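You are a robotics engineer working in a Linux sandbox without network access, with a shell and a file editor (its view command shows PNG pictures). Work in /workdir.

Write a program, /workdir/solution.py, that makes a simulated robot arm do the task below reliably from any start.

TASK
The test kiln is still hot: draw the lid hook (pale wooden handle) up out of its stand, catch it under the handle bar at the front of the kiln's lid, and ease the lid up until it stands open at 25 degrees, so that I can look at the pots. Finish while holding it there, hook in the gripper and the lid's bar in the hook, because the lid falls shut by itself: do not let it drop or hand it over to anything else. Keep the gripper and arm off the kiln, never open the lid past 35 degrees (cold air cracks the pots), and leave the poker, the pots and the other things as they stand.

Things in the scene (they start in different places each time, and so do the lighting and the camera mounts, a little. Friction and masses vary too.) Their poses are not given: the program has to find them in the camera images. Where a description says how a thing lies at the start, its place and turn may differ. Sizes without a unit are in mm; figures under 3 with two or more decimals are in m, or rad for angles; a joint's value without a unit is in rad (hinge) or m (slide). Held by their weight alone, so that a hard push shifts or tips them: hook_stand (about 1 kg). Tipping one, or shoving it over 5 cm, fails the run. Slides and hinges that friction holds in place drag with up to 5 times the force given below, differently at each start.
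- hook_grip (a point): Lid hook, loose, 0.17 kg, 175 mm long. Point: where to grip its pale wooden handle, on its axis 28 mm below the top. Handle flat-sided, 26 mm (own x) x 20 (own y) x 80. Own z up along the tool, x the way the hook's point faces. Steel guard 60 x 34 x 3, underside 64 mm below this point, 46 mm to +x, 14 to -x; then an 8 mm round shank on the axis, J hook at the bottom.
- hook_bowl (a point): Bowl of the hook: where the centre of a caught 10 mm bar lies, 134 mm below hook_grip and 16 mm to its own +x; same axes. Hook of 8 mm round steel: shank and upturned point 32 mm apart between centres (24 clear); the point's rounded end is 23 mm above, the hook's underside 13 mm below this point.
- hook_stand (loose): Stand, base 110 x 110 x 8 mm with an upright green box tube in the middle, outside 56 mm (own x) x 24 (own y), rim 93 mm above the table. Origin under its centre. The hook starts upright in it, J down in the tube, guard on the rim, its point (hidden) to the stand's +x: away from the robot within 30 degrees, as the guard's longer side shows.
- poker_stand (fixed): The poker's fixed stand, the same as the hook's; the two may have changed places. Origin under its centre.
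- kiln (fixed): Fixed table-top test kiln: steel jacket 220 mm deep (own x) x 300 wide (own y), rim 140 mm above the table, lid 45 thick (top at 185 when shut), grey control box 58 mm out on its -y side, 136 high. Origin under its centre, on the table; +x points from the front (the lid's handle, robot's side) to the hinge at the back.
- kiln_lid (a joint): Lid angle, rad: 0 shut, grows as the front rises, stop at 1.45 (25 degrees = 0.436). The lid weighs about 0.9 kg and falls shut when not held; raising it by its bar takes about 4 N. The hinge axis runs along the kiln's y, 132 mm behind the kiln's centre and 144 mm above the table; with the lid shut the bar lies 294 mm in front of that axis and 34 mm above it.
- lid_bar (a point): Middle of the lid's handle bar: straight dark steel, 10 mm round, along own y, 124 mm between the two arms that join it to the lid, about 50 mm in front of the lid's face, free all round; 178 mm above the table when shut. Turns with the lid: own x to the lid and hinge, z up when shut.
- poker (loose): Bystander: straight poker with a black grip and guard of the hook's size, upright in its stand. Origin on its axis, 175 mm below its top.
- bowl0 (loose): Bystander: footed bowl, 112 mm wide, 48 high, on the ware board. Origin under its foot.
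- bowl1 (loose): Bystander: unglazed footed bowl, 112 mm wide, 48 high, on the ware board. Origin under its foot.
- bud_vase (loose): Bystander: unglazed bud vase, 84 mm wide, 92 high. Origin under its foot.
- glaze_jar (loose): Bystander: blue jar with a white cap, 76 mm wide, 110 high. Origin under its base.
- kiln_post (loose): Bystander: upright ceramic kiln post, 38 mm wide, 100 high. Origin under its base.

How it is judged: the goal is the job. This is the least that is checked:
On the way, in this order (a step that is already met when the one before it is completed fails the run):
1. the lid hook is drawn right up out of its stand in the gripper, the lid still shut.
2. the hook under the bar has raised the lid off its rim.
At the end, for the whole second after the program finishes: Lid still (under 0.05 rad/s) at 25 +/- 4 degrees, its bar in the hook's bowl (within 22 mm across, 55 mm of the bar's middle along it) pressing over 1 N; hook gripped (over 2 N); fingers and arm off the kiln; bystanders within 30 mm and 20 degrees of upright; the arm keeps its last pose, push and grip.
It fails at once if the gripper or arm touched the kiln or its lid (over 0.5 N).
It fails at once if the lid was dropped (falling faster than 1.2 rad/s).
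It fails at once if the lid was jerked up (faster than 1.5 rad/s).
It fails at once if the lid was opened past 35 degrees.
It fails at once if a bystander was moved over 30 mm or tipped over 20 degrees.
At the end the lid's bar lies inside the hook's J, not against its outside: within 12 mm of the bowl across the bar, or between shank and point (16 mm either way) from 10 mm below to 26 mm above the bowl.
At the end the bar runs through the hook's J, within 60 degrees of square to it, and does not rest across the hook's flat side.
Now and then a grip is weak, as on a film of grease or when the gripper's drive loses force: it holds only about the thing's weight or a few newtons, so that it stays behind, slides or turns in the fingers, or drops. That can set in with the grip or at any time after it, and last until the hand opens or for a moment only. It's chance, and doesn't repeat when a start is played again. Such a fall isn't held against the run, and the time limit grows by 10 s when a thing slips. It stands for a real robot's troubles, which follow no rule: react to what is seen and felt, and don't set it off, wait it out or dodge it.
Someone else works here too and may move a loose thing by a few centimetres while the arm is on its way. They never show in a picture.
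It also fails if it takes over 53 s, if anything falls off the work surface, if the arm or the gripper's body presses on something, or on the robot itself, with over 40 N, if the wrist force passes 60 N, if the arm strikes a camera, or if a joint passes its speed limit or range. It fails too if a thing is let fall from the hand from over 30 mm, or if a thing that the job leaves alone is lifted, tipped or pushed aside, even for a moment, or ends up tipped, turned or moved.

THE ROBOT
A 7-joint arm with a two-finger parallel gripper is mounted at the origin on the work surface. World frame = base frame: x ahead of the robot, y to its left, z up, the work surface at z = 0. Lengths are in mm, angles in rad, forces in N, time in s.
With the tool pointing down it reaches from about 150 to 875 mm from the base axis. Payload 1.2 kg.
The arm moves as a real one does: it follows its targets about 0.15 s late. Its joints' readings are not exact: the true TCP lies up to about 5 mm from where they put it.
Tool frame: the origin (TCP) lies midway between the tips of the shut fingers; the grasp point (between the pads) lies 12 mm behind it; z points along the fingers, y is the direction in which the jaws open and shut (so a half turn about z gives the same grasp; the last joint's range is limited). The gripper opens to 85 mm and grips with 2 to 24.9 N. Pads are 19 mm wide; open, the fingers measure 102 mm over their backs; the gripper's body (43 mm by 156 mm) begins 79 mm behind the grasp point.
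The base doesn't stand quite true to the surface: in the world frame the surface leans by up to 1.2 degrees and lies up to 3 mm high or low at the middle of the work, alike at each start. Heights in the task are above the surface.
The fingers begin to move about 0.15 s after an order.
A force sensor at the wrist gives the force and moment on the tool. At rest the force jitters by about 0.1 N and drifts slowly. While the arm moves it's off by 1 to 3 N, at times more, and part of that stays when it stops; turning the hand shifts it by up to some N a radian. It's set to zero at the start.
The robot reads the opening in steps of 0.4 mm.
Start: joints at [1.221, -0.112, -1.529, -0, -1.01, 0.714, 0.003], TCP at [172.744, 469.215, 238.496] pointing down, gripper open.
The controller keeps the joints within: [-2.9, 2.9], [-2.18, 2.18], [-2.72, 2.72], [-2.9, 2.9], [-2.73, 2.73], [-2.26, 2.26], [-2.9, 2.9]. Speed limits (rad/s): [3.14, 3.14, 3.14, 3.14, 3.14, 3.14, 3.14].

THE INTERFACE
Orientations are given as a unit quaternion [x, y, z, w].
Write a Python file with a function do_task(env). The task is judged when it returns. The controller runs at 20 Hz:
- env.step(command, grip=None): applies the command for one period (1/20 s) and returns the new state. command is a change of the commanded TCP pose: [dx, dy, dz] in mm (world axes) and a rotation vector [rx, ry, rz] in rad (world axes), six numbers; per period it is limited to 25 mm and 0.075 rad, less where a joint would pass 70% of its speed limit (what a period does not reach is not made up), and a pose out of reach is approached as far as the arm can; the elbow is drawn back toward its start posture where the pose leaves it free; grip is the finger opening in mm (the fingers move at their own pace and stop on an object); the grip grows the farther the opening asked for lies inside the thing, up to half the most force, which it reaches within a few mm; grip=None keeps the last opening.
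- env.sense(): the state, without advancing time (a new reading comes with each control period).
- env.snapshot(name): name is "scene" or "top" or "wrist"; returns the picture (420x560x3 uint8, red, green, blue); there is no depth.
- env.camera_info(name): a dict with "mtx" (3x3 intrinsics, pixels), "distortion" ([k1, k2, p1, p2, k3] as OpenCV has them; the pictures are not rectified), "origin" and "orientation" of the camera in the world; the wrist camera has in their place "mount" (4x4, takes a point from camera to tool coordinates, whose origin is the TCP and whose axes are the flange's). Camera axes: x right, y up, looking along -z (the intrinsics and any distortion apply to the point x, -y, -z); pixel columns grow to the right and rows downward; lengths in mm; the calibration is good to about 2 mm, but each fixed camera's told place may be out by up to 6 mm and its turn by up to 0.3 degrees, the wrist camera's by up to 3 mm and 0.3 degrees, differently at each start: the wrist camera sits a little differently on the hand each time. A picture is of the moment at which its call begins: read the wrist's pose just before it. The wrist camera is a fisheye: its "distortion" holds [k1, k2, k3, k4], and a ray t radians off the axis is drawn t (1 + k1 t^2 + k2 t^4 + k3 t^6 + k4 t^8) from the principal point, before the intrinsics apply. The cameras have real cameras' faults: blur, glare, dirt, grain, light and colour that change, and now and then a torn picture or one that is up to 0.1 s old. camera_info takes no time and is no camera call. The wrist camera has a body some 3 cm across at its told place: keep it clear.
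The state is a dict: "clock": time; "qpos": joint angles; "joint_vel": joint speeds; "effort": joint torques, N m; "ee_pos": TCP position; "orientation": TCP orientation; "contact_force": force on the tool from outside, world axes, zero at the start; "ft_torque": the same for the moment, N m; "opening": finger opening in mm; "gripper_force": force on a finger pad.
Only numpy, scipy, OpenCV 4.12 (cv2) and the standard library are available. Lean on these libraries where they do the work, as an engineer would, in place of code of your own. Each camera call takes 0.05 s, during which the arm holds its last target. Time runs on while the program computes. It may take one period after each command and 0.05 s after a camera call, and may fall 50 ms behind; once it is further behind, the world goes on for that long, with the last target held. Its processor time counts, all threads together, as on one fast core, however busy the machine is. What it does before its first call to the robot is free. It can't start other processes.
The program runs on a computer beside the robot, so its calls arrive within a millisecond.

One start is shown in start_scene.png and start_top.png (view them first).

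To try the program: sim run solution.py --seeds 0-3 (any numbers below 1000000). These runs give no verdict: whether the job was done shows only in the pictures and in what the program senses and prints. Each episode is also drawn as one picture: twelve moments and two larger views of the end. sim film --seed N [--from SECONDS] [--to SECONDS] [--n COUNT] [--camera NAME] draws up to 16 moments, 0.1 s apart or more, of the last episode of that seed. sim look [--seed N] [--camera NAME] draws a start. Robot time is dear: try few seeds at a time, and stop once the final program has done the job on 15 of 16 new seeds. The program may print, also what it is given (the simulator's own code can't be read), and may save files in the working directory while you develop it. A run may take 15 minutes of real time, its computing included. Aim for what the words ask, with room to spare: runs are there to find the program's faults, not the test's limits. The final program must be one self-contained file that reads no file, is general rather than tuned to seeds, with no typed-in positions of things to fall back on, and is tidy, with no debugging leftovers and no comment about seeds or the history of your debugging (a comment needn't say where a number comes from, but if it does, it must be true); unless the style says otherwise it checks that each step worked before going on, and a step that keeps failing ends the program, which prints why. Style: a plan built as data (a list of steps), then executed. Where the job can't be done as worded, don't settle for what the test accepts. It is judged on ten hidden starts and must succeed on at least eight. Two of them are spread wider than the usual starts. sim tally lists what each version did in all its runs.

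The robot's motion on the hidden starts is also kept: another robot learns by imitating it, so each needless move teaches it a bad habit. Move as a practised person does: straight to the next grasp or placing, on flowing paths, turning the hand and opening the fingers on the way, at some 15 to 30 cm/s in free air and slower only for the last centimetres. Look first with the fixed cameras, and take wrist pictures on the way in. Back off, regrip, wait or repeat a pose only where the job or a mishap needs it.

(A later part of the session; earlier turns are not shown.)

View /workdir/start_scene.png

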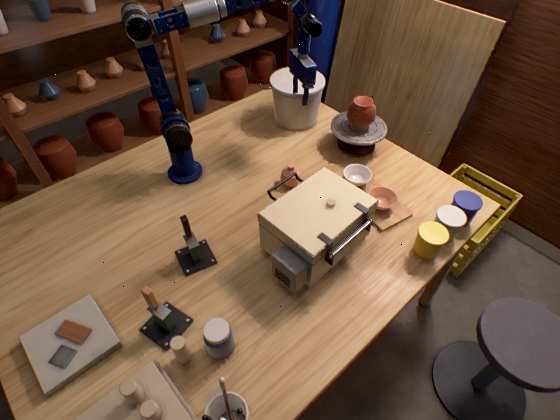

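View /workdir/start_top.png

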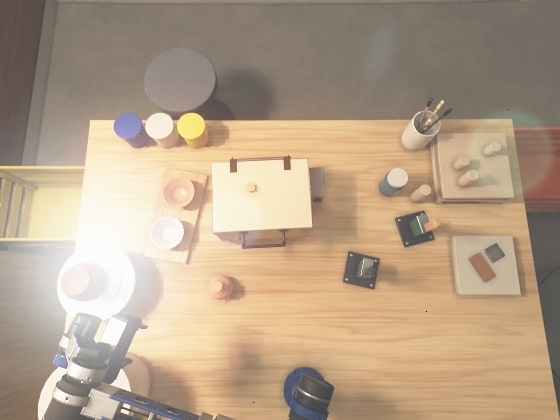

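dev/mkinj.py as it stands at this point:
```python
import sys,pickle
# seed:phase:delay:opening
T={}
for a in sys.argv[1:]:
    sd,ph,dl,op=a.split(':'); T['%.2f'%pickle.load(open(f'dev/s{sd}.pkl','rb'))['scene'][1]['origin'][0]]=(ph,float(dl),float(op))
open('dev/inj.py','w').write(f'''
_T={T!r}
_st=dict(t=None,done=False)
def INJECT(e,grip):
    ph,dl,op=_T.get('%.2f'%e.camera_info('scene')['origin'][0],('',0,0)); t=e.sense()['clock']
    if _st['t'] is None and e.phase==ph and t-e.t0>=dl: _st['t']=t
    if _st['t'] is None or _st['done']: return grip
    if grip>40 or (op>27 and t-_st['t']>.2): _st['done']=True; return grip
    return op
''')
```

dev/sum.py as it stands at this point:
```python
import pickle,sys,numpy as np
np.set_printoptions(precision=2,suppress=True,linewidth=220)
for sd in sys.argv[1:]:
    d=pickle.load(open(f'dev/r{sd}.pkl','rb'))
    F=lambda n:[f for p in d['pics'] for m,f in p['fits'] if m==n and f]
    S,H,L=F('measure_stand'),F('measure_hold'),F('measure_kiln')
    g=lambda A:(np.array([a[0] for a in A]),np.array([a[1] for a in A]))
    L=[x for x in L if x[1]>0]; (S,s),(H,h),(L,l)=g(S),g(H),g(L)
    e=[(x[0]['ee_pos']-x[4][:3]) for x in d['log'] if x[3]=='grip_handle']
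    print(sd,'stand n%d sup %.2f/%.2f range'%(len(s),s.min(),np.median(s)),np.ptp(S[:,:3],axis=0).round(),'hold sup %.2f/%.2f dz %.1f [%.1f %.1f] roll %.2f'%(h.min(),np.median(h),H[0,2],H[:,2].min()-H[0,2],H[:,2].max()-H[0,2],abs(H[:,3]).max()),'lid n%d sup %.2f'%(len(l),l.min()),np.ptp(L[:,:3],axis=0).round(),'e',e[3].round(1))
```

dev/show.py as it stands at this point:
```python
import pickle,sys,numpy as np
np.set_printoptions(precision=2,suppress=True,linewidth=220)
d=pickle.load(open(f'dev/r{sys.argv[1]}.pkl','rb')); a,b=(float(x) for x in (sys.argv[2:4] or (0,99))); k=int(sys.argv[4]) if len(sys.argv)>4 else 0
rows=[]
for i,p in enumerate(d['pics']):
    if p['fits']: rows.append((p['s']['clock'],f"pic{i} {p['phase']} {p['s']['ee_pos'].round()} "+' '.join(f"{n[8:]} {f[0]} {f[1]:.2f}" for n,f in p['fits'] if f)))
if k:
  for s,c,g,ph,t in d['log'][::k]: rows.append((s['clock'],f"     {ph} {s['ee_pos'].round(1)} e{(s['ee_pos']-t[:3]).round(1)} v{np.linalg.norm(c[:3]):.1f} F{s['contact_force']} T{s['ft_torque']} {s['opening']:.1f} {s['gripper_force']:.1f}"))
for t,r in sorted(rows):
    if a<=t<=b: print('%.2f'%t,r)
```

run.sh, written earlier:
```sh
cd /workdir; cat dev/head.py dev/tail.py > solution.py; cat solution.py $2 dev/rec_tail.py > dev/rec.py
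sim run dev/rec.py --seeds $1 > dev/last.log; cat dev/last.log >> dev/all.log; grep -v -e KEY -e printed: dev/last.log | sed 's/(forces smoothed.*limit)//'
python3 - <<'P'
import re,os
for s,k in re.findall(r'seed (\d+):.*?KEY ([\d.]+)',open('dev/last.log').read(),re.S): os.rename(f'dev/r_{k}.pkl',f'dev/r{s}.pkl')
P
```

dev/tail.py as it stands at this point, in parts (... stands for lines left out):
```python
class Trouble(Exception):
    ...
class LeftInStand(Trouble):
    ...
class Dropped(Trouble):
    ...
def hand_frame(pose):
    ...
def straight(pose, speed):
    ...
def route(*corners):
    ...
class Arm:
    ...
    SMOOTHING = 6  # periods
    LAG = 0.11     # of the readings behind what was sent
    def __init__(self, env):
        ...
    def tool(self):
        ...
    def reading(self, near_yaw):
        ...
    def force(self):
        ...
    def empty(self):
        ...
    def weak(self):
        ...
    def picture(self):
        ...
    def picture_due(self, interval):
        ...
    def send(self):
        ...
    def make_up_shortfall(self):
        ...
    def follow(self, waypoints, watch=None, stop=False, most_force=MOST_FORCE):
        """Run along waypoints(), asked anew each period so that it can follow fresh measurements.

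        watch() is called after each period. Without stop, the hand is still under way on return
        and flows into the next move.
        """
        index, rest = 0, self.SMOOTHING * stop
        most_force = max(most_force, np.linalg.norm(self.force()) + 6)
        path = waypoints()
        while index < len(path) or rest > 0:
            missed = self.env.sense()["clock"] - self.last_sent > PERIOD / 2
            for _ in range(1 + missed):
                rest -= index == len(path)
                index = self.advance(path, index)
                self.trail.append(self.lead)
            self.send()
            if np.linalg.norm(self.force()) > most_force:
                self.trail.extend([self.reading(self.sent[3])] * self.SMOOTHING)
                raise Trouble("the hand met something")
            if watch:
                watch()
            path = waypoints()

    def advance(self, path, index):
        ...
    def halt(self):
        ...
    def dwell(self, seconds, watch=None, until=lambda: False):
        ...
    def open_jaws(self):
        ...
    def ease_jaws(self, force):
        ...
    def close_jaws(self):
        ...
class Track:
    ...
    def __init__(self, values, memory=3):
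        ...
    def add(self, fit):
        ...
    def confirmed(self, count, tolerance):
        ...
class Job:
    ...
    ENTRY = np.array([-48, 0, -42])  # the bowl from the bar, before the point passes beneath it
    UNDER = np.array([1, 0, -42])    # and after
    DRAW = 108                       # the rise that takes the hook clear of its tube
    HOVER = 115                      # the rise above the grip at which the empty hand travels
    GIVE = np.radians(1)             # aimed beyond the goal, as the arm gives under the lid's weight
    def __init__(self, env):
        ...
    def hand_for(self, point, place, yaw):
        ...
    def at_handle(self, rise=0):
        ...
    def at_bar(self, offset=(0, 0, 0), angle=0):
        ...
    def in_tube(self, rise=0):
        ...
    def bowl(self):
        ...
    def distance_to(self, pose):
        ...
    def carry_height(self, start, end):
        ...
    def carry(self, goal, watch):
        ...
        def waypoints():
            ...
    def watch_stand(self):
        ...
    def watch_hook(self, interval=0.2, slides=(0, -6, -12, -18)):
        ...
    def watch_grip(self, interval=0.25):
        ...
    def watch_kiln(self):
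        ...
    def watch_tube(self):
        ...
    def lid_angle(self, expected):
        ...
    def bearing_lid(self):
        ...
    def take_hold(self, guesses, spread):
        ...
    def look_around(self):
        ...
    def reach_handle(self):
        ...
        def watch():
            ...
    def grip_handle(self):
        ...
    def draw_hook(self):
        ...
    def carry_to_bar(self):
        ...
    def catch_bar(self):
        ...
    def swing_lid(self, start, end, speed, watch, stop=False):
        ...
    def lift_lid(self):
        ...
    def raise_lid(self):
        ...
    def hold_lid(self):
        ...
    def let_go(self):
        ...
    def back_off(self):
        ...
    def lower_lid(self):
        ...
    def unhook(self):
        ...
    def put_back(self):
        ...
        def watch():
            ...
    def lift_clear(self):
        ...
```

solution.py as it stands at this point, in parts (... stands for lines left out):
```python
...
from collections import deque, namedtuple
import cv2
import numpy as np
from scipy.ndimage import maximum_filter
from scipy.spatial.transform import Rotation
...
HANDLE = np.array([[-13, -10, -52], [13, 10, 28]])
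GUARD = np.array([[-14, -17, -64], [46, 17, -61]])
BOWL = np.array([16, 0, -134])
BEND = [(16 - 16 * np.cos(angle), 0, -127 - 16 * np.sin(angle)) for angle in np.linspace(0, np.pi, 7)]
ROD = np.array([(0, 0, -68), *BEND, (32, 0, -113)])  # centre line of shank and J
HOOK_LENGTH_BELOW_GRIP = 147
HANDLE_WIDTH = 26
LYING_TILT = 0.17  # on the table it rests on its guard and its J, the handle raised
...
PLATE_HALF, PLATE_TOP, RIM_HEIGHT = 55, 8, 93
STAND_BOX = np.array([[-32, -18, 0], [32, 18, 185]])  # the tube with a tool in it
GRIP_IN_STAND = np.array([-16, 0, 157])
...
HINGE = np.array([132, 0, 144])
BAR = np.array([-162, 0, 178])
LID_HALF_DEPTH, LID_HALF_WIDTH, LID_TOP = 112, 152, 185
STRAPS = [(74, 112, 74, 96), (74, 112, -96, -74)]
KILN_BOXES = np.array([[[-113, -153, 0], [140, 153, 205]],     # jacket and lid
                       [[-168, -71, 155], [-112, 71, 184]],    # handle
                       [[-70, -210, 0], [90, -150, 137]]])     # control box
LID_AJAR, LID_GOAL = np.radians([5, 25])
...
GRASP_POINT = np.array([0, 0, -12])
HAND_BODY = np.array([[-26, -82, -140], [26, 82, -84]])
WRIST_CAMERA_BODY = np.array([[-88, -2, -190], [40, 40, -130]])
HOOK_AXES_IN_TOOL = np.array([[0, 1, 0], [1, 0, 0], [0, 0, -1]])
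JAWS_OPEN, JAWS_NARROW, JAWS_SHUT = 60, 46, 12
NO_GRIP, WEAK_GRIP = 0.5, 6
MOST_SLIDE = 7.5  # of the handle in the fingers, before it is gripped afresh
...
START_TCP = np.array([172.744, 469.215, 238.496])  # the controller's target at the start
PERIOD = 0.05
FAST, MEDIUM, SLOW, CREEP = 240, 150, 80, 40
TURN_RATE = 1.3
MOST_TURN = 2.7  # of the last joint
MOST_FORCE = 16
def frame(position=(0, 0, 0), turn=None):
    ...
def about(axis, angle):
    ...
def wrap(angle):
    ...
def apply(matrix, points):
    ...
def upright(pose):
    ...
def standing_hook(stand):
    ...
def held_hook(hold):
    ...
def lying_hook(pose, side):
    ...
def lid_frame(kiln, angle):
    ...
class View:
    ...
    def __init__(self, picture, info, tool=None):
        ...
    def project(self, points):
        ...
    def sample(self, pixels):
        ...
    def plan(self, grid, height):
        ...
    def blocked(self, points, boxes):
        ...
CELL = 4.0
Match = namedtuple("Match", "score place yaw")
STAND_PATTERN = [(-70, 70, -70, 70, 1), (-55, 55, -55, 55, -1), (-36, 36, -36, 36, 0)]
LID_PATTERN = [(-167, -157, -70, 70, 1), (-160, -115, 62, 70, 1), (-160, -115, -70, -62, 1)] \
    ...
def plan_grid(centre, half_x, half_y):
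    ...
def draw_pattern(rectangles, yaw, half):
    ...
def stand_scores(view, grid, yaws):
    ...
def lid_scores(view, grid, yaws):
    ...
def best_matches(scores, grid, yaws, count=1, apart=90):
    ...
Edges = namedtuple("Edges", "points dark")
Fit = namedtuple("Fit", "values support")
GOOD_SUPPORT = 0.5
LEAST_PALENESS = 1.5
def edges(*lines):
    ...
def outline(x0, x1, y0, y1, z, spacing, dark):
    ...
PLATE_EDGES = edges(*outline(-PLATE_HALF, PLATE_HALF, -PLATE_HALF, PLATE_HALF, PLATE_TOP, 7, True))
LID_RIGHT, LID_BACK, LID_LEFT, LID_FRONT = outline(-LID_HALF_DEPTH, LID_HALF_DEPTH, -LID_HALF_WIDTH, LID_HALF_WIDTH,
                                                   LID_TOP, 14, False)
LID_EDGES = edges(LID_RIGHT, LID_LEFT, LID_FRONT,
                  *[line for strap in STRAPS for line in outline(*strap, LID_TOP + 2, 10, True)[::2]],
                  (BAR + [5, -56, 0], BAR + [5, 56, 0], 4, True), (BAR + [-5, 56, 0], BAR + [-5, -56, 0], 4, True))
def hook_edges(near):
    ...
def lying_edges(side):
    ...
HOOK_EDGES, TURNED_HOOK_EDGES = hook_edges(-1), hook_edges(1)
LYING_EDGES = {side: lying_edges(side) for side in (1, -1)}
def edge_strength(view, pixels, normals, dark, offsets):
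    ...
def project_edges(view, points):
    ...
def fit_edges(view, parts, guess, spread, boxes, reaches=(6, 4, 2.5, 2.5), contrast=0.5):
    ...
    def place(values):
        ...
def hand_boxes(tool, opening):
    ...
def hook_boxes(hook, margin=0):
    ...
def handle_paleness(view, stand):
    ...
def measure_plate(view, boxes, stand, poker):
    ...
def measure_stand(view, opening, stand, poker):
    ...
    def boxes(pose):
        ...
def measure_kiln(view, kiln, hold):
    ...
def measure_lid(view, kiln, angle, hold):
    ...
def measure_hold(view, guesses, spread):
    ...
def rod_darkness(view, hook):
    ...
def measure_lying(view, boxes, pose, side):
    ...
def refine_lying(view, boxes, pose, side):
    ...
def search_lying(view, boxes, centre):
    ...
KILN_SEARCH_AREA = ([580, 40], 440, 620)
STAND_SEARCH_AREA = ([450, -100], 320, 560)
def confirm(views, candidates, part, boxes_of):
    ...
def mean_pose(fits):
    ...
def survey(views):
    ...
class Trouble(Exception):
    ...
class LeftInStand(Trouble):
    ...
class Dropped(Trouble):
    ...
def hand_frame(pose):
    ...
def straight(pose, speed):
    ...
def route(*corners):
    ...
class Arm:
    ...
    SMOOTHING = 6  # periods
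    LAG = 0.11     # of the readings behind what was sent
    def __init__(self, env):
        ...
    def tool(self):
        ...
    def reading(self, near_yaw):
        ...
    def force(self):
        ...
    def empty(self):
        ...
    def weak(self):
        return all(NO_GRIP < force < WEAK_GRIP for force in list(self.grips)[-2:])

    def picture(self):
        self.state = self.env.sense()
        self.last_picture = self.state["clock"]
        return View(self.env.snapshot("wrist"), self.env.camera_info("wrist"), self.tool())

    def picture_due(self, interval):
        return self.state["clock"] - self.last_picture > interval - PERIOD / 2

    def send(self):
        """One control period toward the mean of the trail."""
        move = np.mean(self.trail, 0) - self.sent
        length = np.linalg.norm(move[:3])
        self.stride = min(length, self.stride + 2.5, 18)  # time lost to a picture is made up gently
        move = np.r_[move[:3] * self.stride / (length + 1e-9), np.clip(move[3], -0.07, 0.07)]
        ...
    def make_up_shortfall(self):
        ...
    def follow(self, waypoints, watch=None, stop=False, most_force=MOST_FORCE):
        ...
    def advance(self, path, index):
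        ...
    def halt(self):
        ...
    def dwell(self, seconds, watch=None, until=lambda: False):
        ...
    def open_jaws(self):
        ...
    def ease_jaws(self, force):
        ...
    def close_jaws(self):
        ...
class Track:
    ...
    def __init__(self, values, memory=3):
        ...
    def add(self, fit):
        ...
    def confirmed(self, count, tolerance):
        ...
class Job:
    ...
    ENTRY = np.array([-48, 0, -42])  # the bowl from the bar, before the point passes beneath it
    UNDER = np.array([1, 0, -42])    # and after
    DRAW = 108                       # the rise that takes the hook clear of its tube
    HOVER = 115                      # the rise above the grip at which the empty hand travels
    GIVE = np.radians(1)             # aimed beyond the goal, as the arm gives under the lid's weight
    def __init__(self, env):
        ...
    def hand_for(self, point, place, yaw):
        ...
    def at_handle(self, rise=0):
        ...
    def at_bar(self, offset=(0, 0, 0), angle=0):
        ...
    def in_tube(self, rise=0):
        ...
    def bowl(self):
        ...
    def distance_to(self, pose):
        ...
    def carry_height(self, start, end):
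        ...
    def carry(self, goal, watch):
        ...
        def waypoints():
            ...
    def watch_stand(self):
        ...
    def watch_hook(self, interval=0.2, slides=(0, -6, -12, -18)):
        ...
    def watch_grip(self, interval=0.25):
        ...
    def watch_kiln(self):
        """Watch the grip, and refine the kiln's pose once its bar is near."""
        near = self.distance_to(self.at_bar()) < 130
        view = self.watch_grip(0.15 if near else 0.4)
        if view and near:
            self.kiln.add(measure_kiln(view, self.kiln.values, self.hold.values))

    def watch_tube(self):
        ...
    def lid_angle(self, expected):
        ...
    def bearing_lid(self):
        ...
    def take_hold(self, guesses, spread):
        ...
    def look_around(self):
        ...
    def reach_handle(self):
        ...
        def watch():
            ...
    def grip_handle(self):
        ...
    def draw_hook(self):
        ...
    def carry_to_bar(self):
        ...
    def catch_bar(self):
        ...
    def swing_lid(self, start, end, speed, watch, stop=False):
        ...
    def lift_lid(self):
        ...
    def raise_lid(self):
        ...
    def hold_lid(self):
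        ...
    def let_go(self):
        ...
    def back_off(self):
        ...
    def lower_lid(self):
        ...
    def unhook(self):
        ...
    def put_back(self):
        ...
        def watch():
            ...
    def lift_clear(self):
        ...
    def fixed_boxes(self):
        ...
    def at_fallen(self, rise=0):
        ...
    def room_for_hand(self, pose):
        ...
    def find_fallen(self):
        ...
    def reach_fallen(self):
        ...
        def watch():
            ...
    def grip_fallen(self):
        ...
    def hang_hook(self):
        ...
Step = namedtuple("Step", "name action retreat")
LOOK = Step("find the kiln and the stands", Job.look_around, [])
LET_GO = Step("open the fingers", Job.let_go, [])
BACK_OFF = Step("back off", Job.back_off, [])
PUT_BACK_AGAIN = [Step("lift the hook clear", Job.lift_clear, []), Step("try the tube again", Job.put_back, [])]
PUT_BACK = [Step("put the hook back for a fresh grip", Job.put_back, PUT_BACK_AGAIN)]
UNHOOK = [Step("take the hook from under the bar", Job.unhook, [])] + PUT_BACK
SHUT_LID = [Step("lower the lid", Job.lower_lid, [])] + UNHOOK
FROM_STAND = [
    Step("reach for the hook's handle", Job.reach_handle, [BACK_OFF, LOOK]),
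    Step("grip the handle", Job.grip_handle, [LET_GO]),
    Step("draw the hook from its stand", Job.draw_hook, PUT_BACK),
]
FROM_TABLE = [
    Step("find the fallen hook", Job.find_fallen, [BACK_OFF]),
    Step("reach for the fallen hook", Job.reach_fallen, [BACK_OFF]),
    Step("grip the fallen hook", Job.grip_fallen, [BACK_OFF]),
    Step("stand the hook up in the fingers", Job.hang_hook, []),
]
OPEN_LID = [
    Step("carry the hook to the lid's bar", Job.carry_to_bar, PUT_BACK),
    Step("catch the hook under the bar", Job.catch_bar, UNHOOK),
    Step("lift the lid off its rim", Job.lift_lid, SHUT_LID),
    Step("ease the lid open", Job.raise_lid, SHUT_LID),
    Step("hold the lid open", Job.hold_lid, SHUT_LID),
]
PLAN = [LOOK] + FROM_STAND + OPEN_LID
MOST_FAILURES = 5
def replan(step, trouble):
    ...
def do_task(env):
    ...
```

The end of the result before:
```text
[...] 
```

```bash
cd /workdir && python3 - <<'P'
import pickle
d=pickle.load(open('dev/r27.pkl','rb')); print(sorted({g for s,c,g,ph,t in d['log'] if g}))
P
```

```text
[12, 25.96, 46, 60]
```

```bash
cd /workdir && python3 dev/mkinj.py 27:catch_bar:0.3:25.96 28:carry_to_bar:1.7:31 && bash dev/run.sh 27-28 dev/inj.py; awk 'length>120' solution.py; python3 -m pyflakes solution.py 2>&1 | head
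```

```text
seed 27: ran (28.92 s, 0.42 s of it while the program computed)
  peaks : {'wrist_N': 7.01, 'joint_speed': 0.34}
    Could not catch the hook under the bar: the grip went weak. Trying again.
    The lid is held open at 24.9 degrees.
    stand - survey: []
    reach_handle@0.0 grip_handle@5.5 draw_hook@6.0 carry_to_bar@7.0 catch_bar@10.2 unhook@11.0 put_back@11.6 reach_handle@17.9 grip_handle@18.6 draw_hook@19.2 carry_to_bar@20.1 catch_bar@23.3 lift_lid@24.4 raise_lid@25.3 hold_lid@27.0
    end t=27.4 F [-3.6  0.5 -5.3] grip 25.9 12.5 hold [-1.35 -0.07  0.17 -0.03  0.  ] first [-1.33 -0.06  1.43  0.    0.  ]
seed 28: ran (25.74 s, 1.14 s of it while the program computed)
  peaks : {'wrist_N': 7.05, 'joint_speed': 0.47}
    Could not carry the hook to the lid's bar: the hook slipped out of the fingers. Trying again.
    The lid is held open at 25.0 degrees.
    stand - survey: []
    reach_handle@0.0 grip_handle@5.5 draw_hook@6.1 carry_to_bar@7.0 find_fallen@9.2 reach_fallen@10.1 grip_fallen@14.1 hang_hook@14.5 carry_to_bar@19.0 catch_bar@20.1 lift_lid@21.2 raise_lid@22.1 hold_lid@23.9
    end t=24.3 F [-2.2  0.9 -5.5] grip 25.9 12.5 hold [ 0.46  2.06 -4.26 -0.19  0.  ] first [ 0.35  2.09 -3.24 -0.17  0.  ]
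seed 27 drawn, picture: /workdir/pics/film_104_27.png
seed 28 drawn, picture: /workdir/pics/film_104_28.png
2 run
```

```bash
cd /workdir && python3 dev/sum.py 27 28; python3 - <<'P'
import pickle,numpy as np
d=pickle.load(open('dev/r27.pkl','rb'))
t=np.array([x[0]['clock'] for x in d['log']]); p=np.array([x[0]['ee_pos'] for x in d['log']])
v=np.linalg.norm(np.diff(p,axis=0),axis=1)/np.diff(t)
print(' '.join('%.2f:%d'%(a,b) for a,b in zip(t[1:],v) if a<11))
P
python3 dev/show.py 27 0 10.5 | cut -c1-200; sim tally | tail -3
```

```text
27 stand n12 sup 0.72/0.81 range [1. 1. 5.] hold sup 0.51/0.69 dz -1.0 [-8.6 6.6] roll 0.06 lid n17 sup 0.89 [2. 1. 2.] e [-0.  -0.3  1. ]
28 stand n8 sup 0.64/0.66 range [ 2.  4. 10.] hold sup 0.35/0.51 dz -0.4 [-4.5 0.7] roll 0.20 lid n12 sup 0.65 [1. 2. 2.] e [ 0.1 -0.2  0.7]
0.78:2 0.82:21 0.88:48 0.93:100 0.97:173 1.02:208 1.07:249 1.12:252 1.18:250 1.23:251 1.27:250 1.32:250 1.38:250 1.43:244 1.48:236 1.52:237 1.57:238 1.62:239 1.68:239 1.73:239 1.77:238 1.82:238 1.88:237 1.93:237 1.98:236 2.02:236 2.08:235 2.12:235 2.17:234 2.23:234 2.27:234 2.33:237 2.38:240 2.42:239 2.48:239 2.52:239 2.58:238 2.62:237 2.67:237 2.73:238 2.77:238 2.83:238 2.88:239 2.92:239 2.98:240 3.02:240 3.08:240 3.12:240 3.17:240 3.23:239 3.27:239 3.33:239 3.38:238 3.42:238 3.48:238 3.52:238 3.62:234 3.67:163 3.73:174 3.77:246 3.83:322 3.88:281 3.92:272 3.98:245 4.03:235 4.12:225 4.17:157 4.22:194 4.28:263 4.33:243 4.38:218 4.47:198 4.53:103 4.58:135 4.67:137 4.72:106 4.78:112 4.88:99 4.92:75 4.97:87 5.08:87 5.12:68 5.17:84 5.28:83 5.33:58 5.38:55 5.47:35 5.53:13 5.58:6 5.62:1 5.67:0 5.72:0 5.78:0 5.83:0 5.88:0 5.92:4 5.97:1 6.12:0 6.17:0 6.28:10 6.33:26 6.42:44 6.47:75 6.58:117 6.62:118 6.67:145 6.78:161 6.83:124 6.88:145 6.97:166 7.03:125 7.08:131 7.12:144 7.17:148 7.22:153 7.28:168 7.33:195 7.38:223 7.47:217 7.53:152 7.58:173 7.62:205 7.67:237 7.72:264 7.78:278 7.83:257 7.88:254 7.97:240 8.03:150 8.07:146 8.12:223 8.18:337 8.22:315 8.28:296 8.32:223 8.38:226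 8.47:238 8.53:158 8.57:157 8.62:212 8.68:336 8.72:309 8.78:302 8.82:225 8.88:229 8.97:232 9.03:153 9.07:163 9.12:221 9.18:332 9.22:302 9.28:301 9.32:225 9.38:230 9.47:231 9.53:158 9.57:165 9.62:214 9.68:322 9.72:296 9.78:270 9.82:181 9.93:163 9.97:127 10.03:162 10.12:161 10.18:123 10.22:155 10.32:146 10.38:99 10.47:85 10.53:61 10.62:87 10.68:70 10.78:67 10.82:70 10.93:117 10.97:70
3.52 pic6 reach_handle [ 392. -120.  252.] stand [ 479.3  -334.18    0.01   -0.31   -0.84   -0.16   -0.01] 0.72
4.03 pic7 reach_handle [ 430. -234.  255.] stand [ 479.05 -334.5     0.1    -0.29   -1.1     0.87    0.01] 0.85
4.38 pic8 reach_handle [ 454. -303.  241.] stand [ 480.26 -334.4     1.38   -0.29   -2.11   -0.34    0.  ] 0.81
4.58 pic9 reach_handle [ 461. -323.  220.] stand [ 479.8  -333.74   -3.14   -0.3    -1.21    0.1     0.01] 0.82
4.78 pic10 reach_handle [ 464. -326.  196.] stand [ 479.78 -333.85   -3.33   -0.3    -1.09    0.57    0.01] 0.85
4.97 pic11 reach_handle [ 464. -328.  178.] stand [ 479.83 -333.84   -2.51   -0.3    -0.82    0.21    0.01] 0.77
5.17 pic12 reach_handle [ 464. -329.  162.] stand [ 479.74 -333.56   -2.88   -0.3    -0.66   -0.     -0.  ] 0.83
5.38 pic13 reach_handle [ 463. -329.  148.] stand [ 480.3  -334.05   -1.23   -0.3    -1.32   -0.18    0.02] 0.80
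5.97 pic14 grip_handle [ 464. -329.  143.] hold [-1.29  0.45 -0.97  0.    0.  ] 0.78
6.03 pic15 grip_handle [ 464. -329.  143.] hold [-1.29  0.55 -0.94  0.    0.  ] 0.77
6.17 pic16 draw_hook [ 464. -329.  143.] hold [-1.34  0.45 -0.94  0.    0.  ] 0.76
6.33 pic17 draw_hook [ 462. -328.  144.] hold [-1.34  0.45 -0.74 -0.    0.  ] 0.76
6.47 pic18 draw_hook [ 461. -328.  152.] hold [-1.34  0.45 -0.98  0.    0.  ] 0.71
6.67 pic19 draw_hook [ 463. -329.  177.] hold [-1.34  0.45 -0.95  0.    0.  ] 0.70
6.88 pic20 draw_hook [ 464. -329.  206.] hold [-1.35  0.45 -1.03 -0.01  0.  ] 0.74
7.38 pic21 carry_to_bar [ 464. -329.  288.] hold [-1.34  0.44 -1.83 -0.01  0.  ] 0.73
7.88 pic22 carry_to_bar [ 460. -263.  361.] hold [-1.32  0.43 -1.47 -0.01  0.  ] 0.68
8.38 pic23 carry_to_bar [ 447. -144.  360.] hold [-1.39  0.46 -1.82 -0.02  0.  ] 0.75
8.88 pic24 carry_to_bar [432. -25. 358.] hold [-1.38  0.46 -1.86 -0.03  0.  ] 0.60
9.38 pic25 carry_to_bar [417.  94. 357.] hold [-1.37  0.45 -2.28 -0.04  0.  ] 0.65 kiln [628.62 194.29  -0.07  -0.1 ] 0.00
9.82 pic26 carry_to_bar [407. 196. 348.] hold [-1.36  0.45 -2.29 -0.04  0.  ] 0.63 kiln [623.72 199.75  -1.12  -0.1 ] 0.89
10.03 pic27 carry_to_bar [405. 217. 327.] hold [-1.35  0.45 -2.25 -0.03  0.  ] 0.65 kiln [623.79 200.1   -0.74  -0.1 ] 0.90
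10.22 pic28 catch_bar [401. 224. 298.] hold [-1.33  0.44 -2.76 -0.03  0.  ] 0.51 kiln [624.05 200.14  -0.68  -0.1 ] 0.94
10.38 pic29 catch_bar [402. 226. 279.] hold [-1.34  0.44 -2.46 -0.03  0.  ] 0.79 kiln [624.03 200.15  -0.71  -0.1 ] 0.94
version 12, dev/rec.py: 5 runs, on seeds 28-32; peak wrist force 7 N, highest fall 110 mm, largest shift of a thing to be left alone 20 mm
version 13, dev/rec.py: 2 runs, on seeds 27-28; peak wrist force 7 N, highest fall 179 mm, largest shift of a thing to be left alone 0 mm
The program as it stands hasn't run.
```

```bash
cd /workdir && python3 - <<'P'
t=open('dev/tail.py').read()
t=t.replace('''    def picture_due(self, interval):
        """Whether that time has passed since the last picture; more must at speed, as each checks the arm."""
        if self.stride > 9:
''','''    def at_speed(self):
        return self.stride > 0.75 * FAST * PERIOD

    def picture_due(self, interval):
        """Whether it is time for a picture. Each holds the arm back, so they are rarer at speed."""
        if self.at_speed():
''')
t=t.replace('''            missed = self.env.sense()["clock"] - self.last_sent > PERIOD / 2
''','''            missed = self.env.sense()["clock"] - self.last_sent > PERIOD / 2 and not self.at_speed()
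''')
t=t.replace("self.watch_grip(0.15 if near else 0.4)","self.watch_grip(0.15 if near else 0.7)")
open('dev/tail.py','w').write(t)
P
cat dev/head.py dev/tail.py dev/fallen.py dev/plan.py | grep -v "^#FALLEN" > solution.py; awk 'length>120' solution.py
python3 - <<'P'
import ast,re
src=open('/workdir/solution.py').read(); tree=ast.parse(src)
names=set()
for n in ast.walk(tree):
    if isinstance(n,(ast.FunctionDef,ast.ClassDef)): names.add(n.name)
    if isinstance(n,ast.Name) and isinstance(n.ctx,ast.Store): names.add(n.id)
    if isinstance(n,ast.Attribute) and isinstance(n.ctx,ast.Store): names.add(n.attr)
print([n for n in names if len(re.findall(r'\b'+n+r'\b',src))<2])
P
grep -n -i -E "seed|debug|open\(|todo:" solution.py; sim run solution.py --seeds 100-103
```

```text
[]
1099:    while todo:
seed 100: ran (14.2 s, 0.3 s of it while the program computed)
  peaks (forces smoothed over 0.04 s; joint_speed as a share of its limit): {'wrist_N': 5.83, 'joint_speed': 0.37}
  printed:
    The lid is held open at 24.7 degrees.
seed 101: ran (16.27 s, 0.62 s of it while the program computed)
  peaks (forces smoothed over 0.04 s; joint_speed as a share of its limit): {'wrist_N': 5.86, 'joint_speed': 0.21}
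  printed:
    The lid is held open at 24.9 degrees.
seed 102: ran (16.15 s, 0.6 s of it while the program computed)
  peaks (forces smoothed over 0.04 s; joint_speed as a share of its limit): {'wrist_N': 6.15, 'joint_speed': 0.29}
  printed:
    The lid is held open at 25.3 degrees.
seed 103: ran (16.72 s, 0.38 s of it while the program computed)
  peaks (forces smoothed over 0.04 s; joint_speed as a share of its limit): {'wrist_N': 7.21, 'joint_speed': 0.21}
  printed:
    Could not draw the hook from its stand: the hook moved in the fingers. Trying again.
    The lid is held open at 25.2 degrees.
seed 100 drawn, picture: /workdir/pics/film_108_100.png
seed 101 drawn, picture: /workdir/pics/film_108_101.png
seed 102 drawn, picture: /workdir/pics/film_108_102.png
seed 103 drawn, picture: /workdir/pics/film_108_103.png
4 run
```

View /workdir/pics/film_108_103.png

```bash
cd /workdir && sim film --seed 103 --from 4.6 --to 9.4 --n 16 --camera wrist
```

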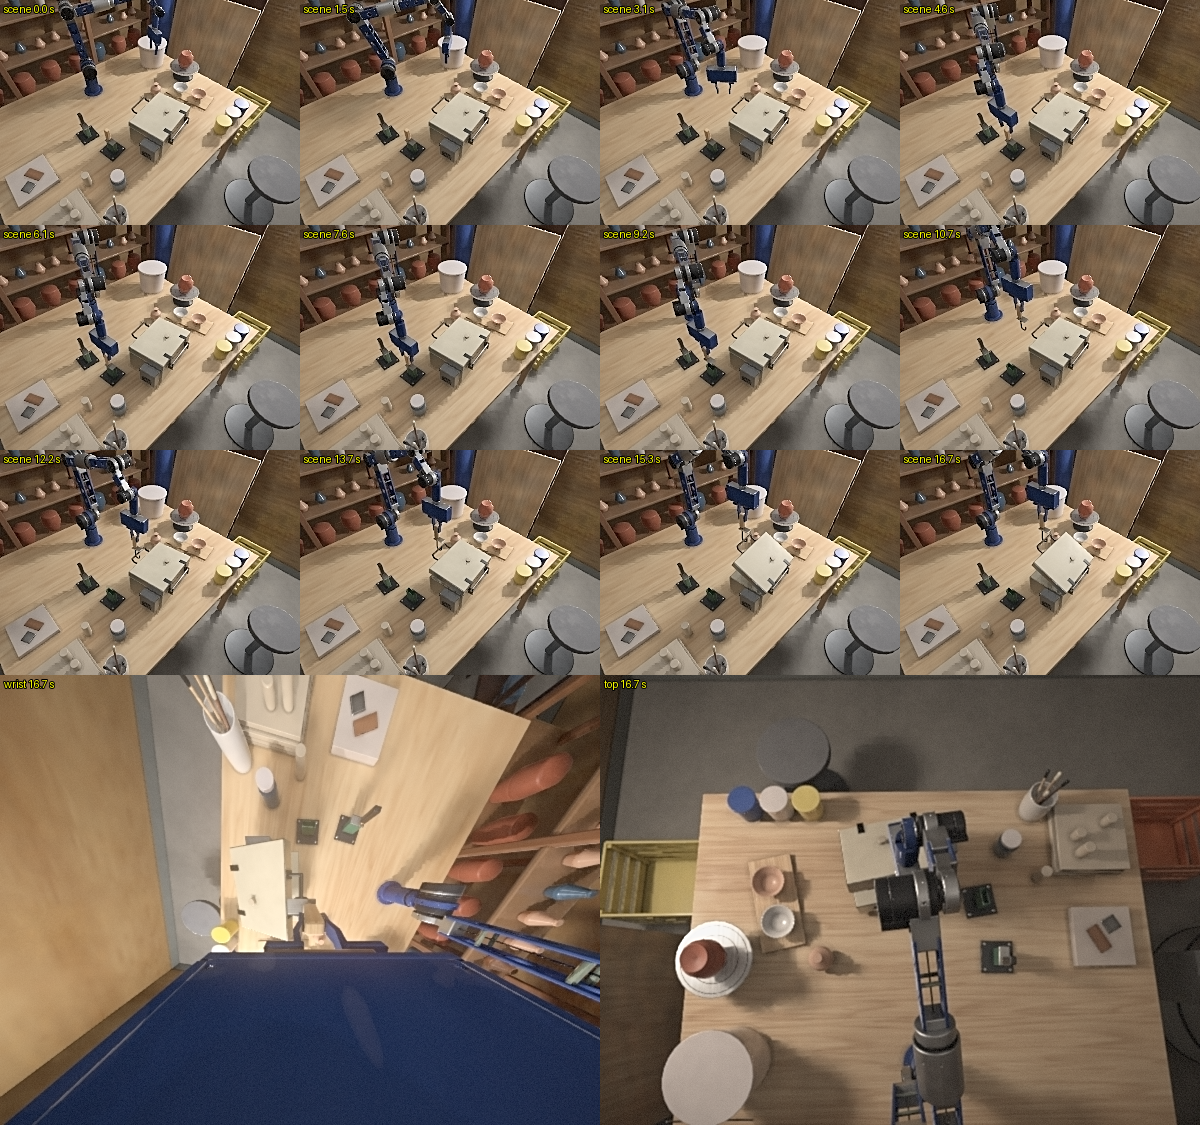

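```text
picture: /workdir/pics/part_5_103.png
```

View /workdir/pics/part_5_103.png

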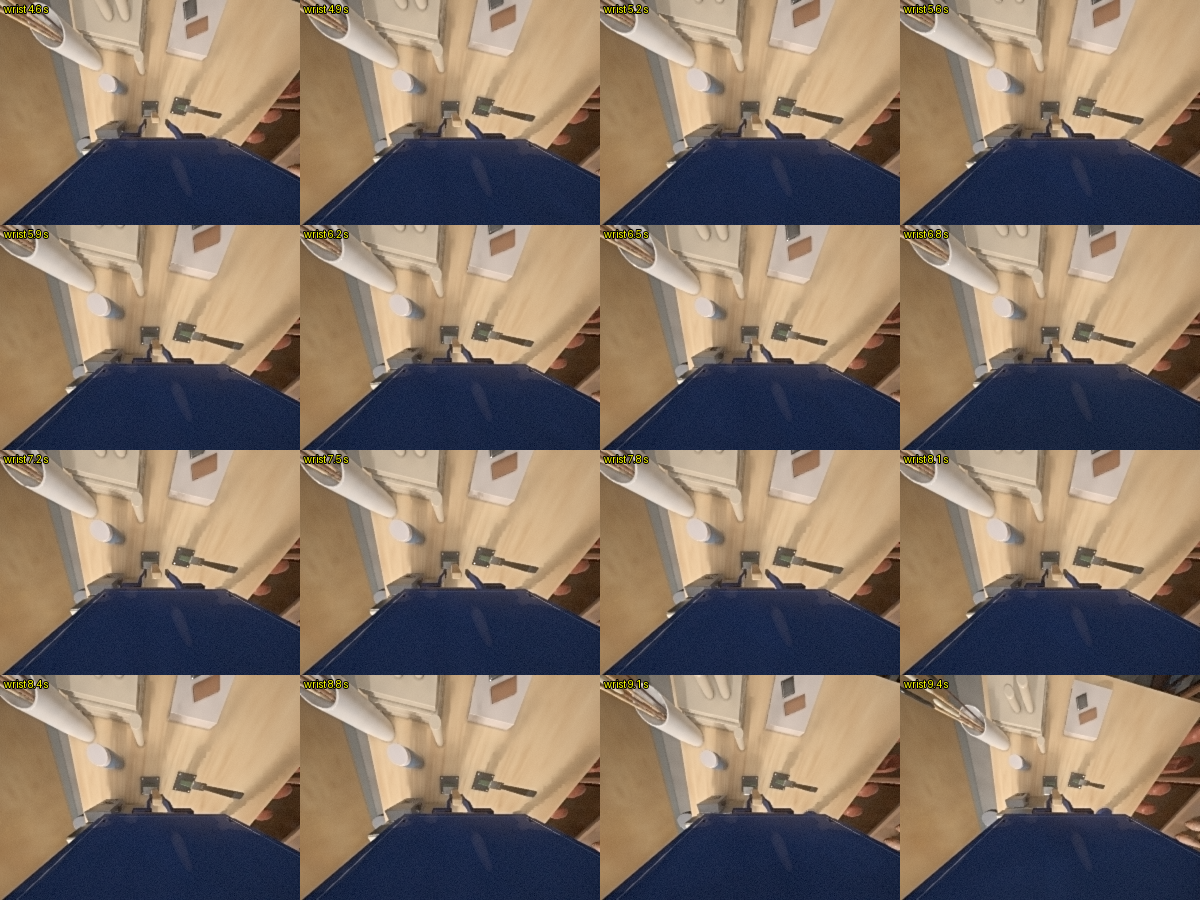

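```bash
cd /workdir && sim run solution.py --seeds 104-109 | grep -v printed: | sed 's/(forces smoothed.*limit)//'
```

```text
seed 104: ran (13.93 s, 0.48 s of it while the program computed)
  peaks : {'wrist_N': 6.25, 'joint_speed': 0.27}
    The lid is held open at 24.6 degrees.
seed 105: ran (16.6 s, 0.35 s of it while the program computed)
  peaks : {'wrist_N': 6.07, 'joint_speed': 0.27}
    The lid is held open at 24.8 degrees.
seed 106: ran (14.82 s, 0.57 s of it while the program computed)
  peaks : {'wrist_N': 6.22, 'joint_speed': 0.22}
    The lid is held open at 25.5 degrees.
seed 107: ran (16.56 s, 0.56 s of it while the program computed)
  peaks : {'wrist_N': 6.65, 'joint_speed': 0.37}
    Could not draw the hook from its stand: the grip went weak. Trying again.
    The lid is held open at 25.2 degrees.
seed 108: ran (15.73 s, 0.48 s of it while the program computed)
  peaks : {'wrist_N': 6.27, 'joint_speed': 0.33}
    The lid is held open at 24.9 degrees.
seed 109: ran (14.49 s, 0.54 s of it while the program computed)
  peaks : {'wrist_N': 6.67, 'joint_speed': 0.28}
    The lid is held open at 24.9 degrees.
seed 104 drawn, picture: /workdir/pics/film_114_104.png
seed 105 drawn, picture: /workdir/pics/film_114_105.png
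seed 106 drawn, picture: /workdir/pics/film_114_106.png
seed 107 drawn, picture: /workdir/pics/film_114_107.png
seed 108 drawn, picture: /workdir/pics/film_114_108.png
seed 109 drawn, picture: /workdir/pics/film_114_109.png
6 run
```

```bash
cd /workdir && sim run solution.py --seeds 110-115 | grep -v printed: | sed 's/(forces smoothed.*limit)//'; sim tally | tail -3
```

```text
seed 110: ran (13.92 s, 0.52 s of it while the program computed)
  peaks : {'wrist_N': 7.04, 'joint_speed': 0.3}
    The lid is held open at 24.9 degrees.
seed 111: ran (14.77 s, 0.47 s of it while the program computed)
  peaks : {'wrist_N': 6.52, 'joint_speed': 0.29}
    The lid is held open at 24.6 degrees.
seed 112: ran (14.4 s, 0.5 s of it while the program computed)
  peaks : {'wrist_N': 6.06, 'joint_speed': 0.26}
    The lid is held open at 24.7 degrees.
seed 113: ran (15.9 s, 0.35 s of it while the program computed)
  peaks : {'wrist_N': 6.64, 'joint_speed': 0.23}
    The lid is held open at 24.7 degrees.
seed 114: ran (13.67 s, 0.53 s of it while the program computed)
  peaks : {'wrist_N': 5.8, 'joint_speed': 0.26}
    The lid is held open at 24.9 degrees.
seed 115: ran (14.25 s, 0.5 s of it while the program computed)
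  peaks : {'wrist_N': 6.2, 'joint_speed': 0.22}
    The lid is held open at 25.4 degrees.
seed 110 drawn, picture: /workdir/pics/film_120_110.png
seed 111 drawn, picture: /workdir/pics/film_120_111.png
seed 112 drawn, picture: /workdir/pics/film_120_112.png
seed 113 drawn, picture: /workdir/pics/film_120_113.png
seed 114 drawn, picture: /workdir/pics/film_120_114.png
seed 115 drawn, picture: /workdir/pics/film_120_115.png
6 run
version 12, dev/rec.py: 5 runs, on seeds 28-32; peak wrist force 7 N, highest fall 110 mm, largest shift of a thing to be left alone 20 mm
version 13, dev/rec.py: 2 runs, on seeds 27-28; peak wrist force 7 N, highest fall 179 mm, largest shift of a thing to be left alone 0 mm
version 14, solution.py as it stands: 16 runs, on seeds 100-115; peak wrist force 7 N, highest fall 0 mm, largest shift of a thing to be left alone 0 mm
```

```bash
cd /workdir && python3 - <<'P'
import cv2,glob,numpy as np
T=[]
for s in range(100,116):
    im=cv2.imread(glob.glob(f'pics/film_*_{s}.png')[-1])[450:675,900:1200][10:175,90:250]
    im=cv2.resize(im,None,fx=2,fy=2,interpolation=cv2.INTER_CUBIC); cv2.putText(im,str(s),(4,20),0,.7,(0,255,255),2); T.append(im)
cv2.imwrite('dev/z.png',np.vstack([np.hstack(T[i:i+4]) for i in range(0,16,4)]))
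P
```

View /workdir/dev/z.png

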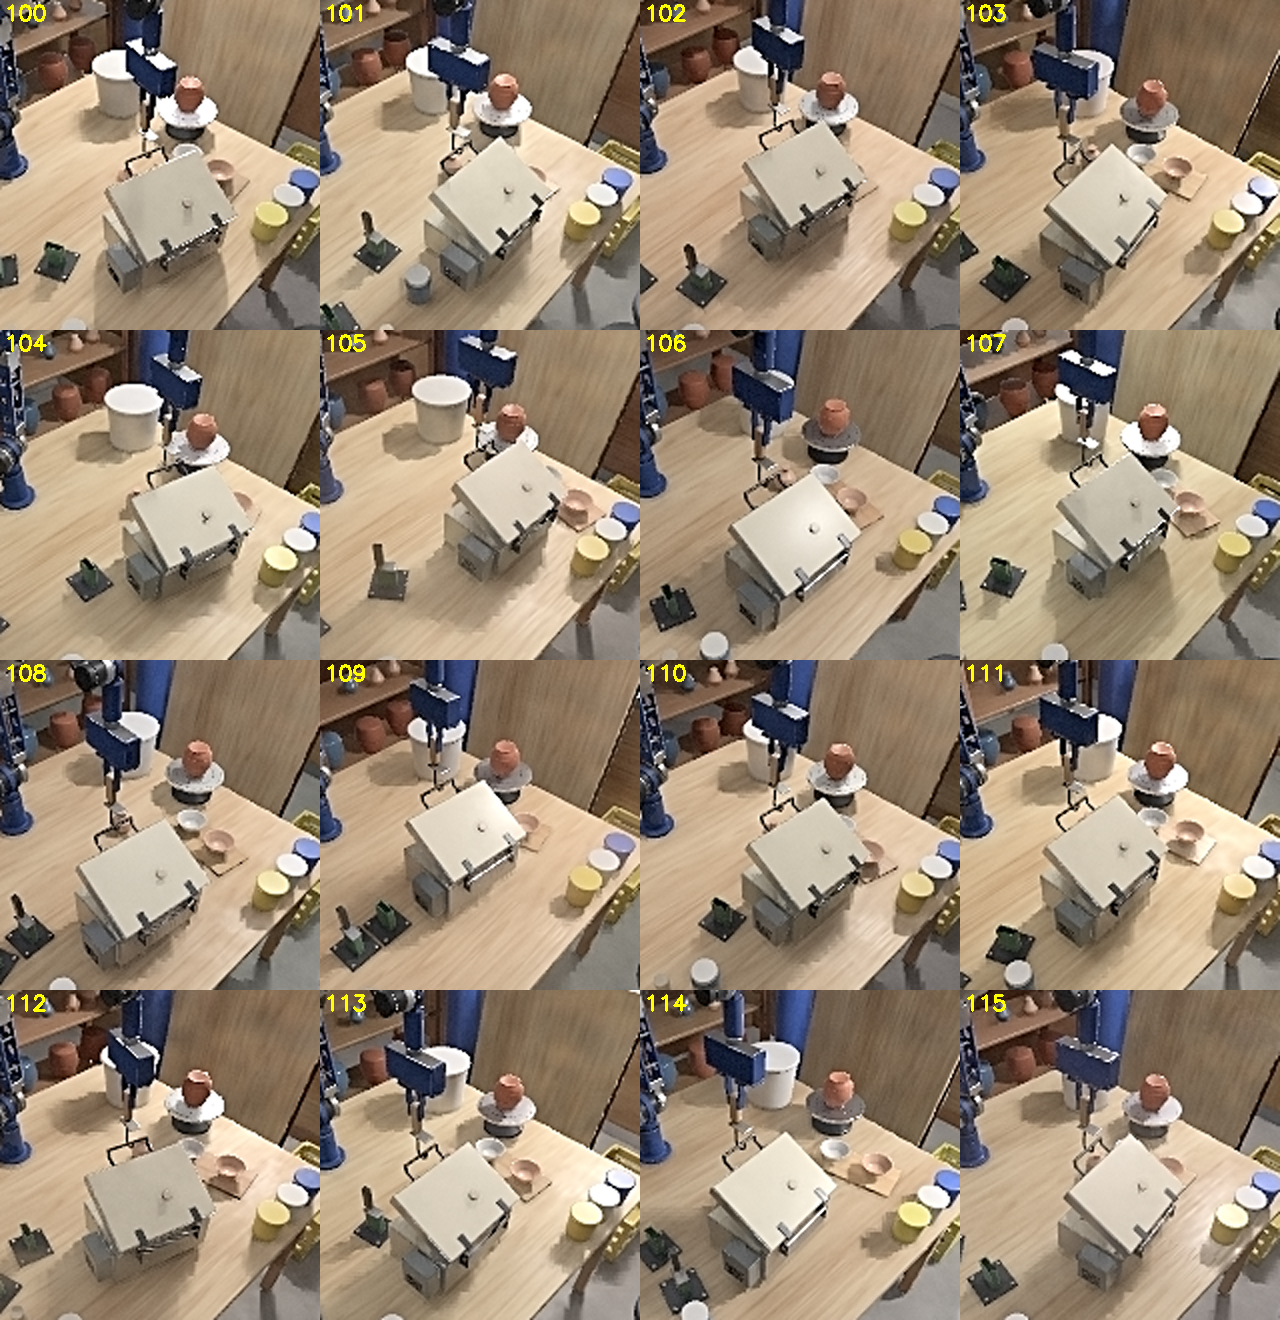

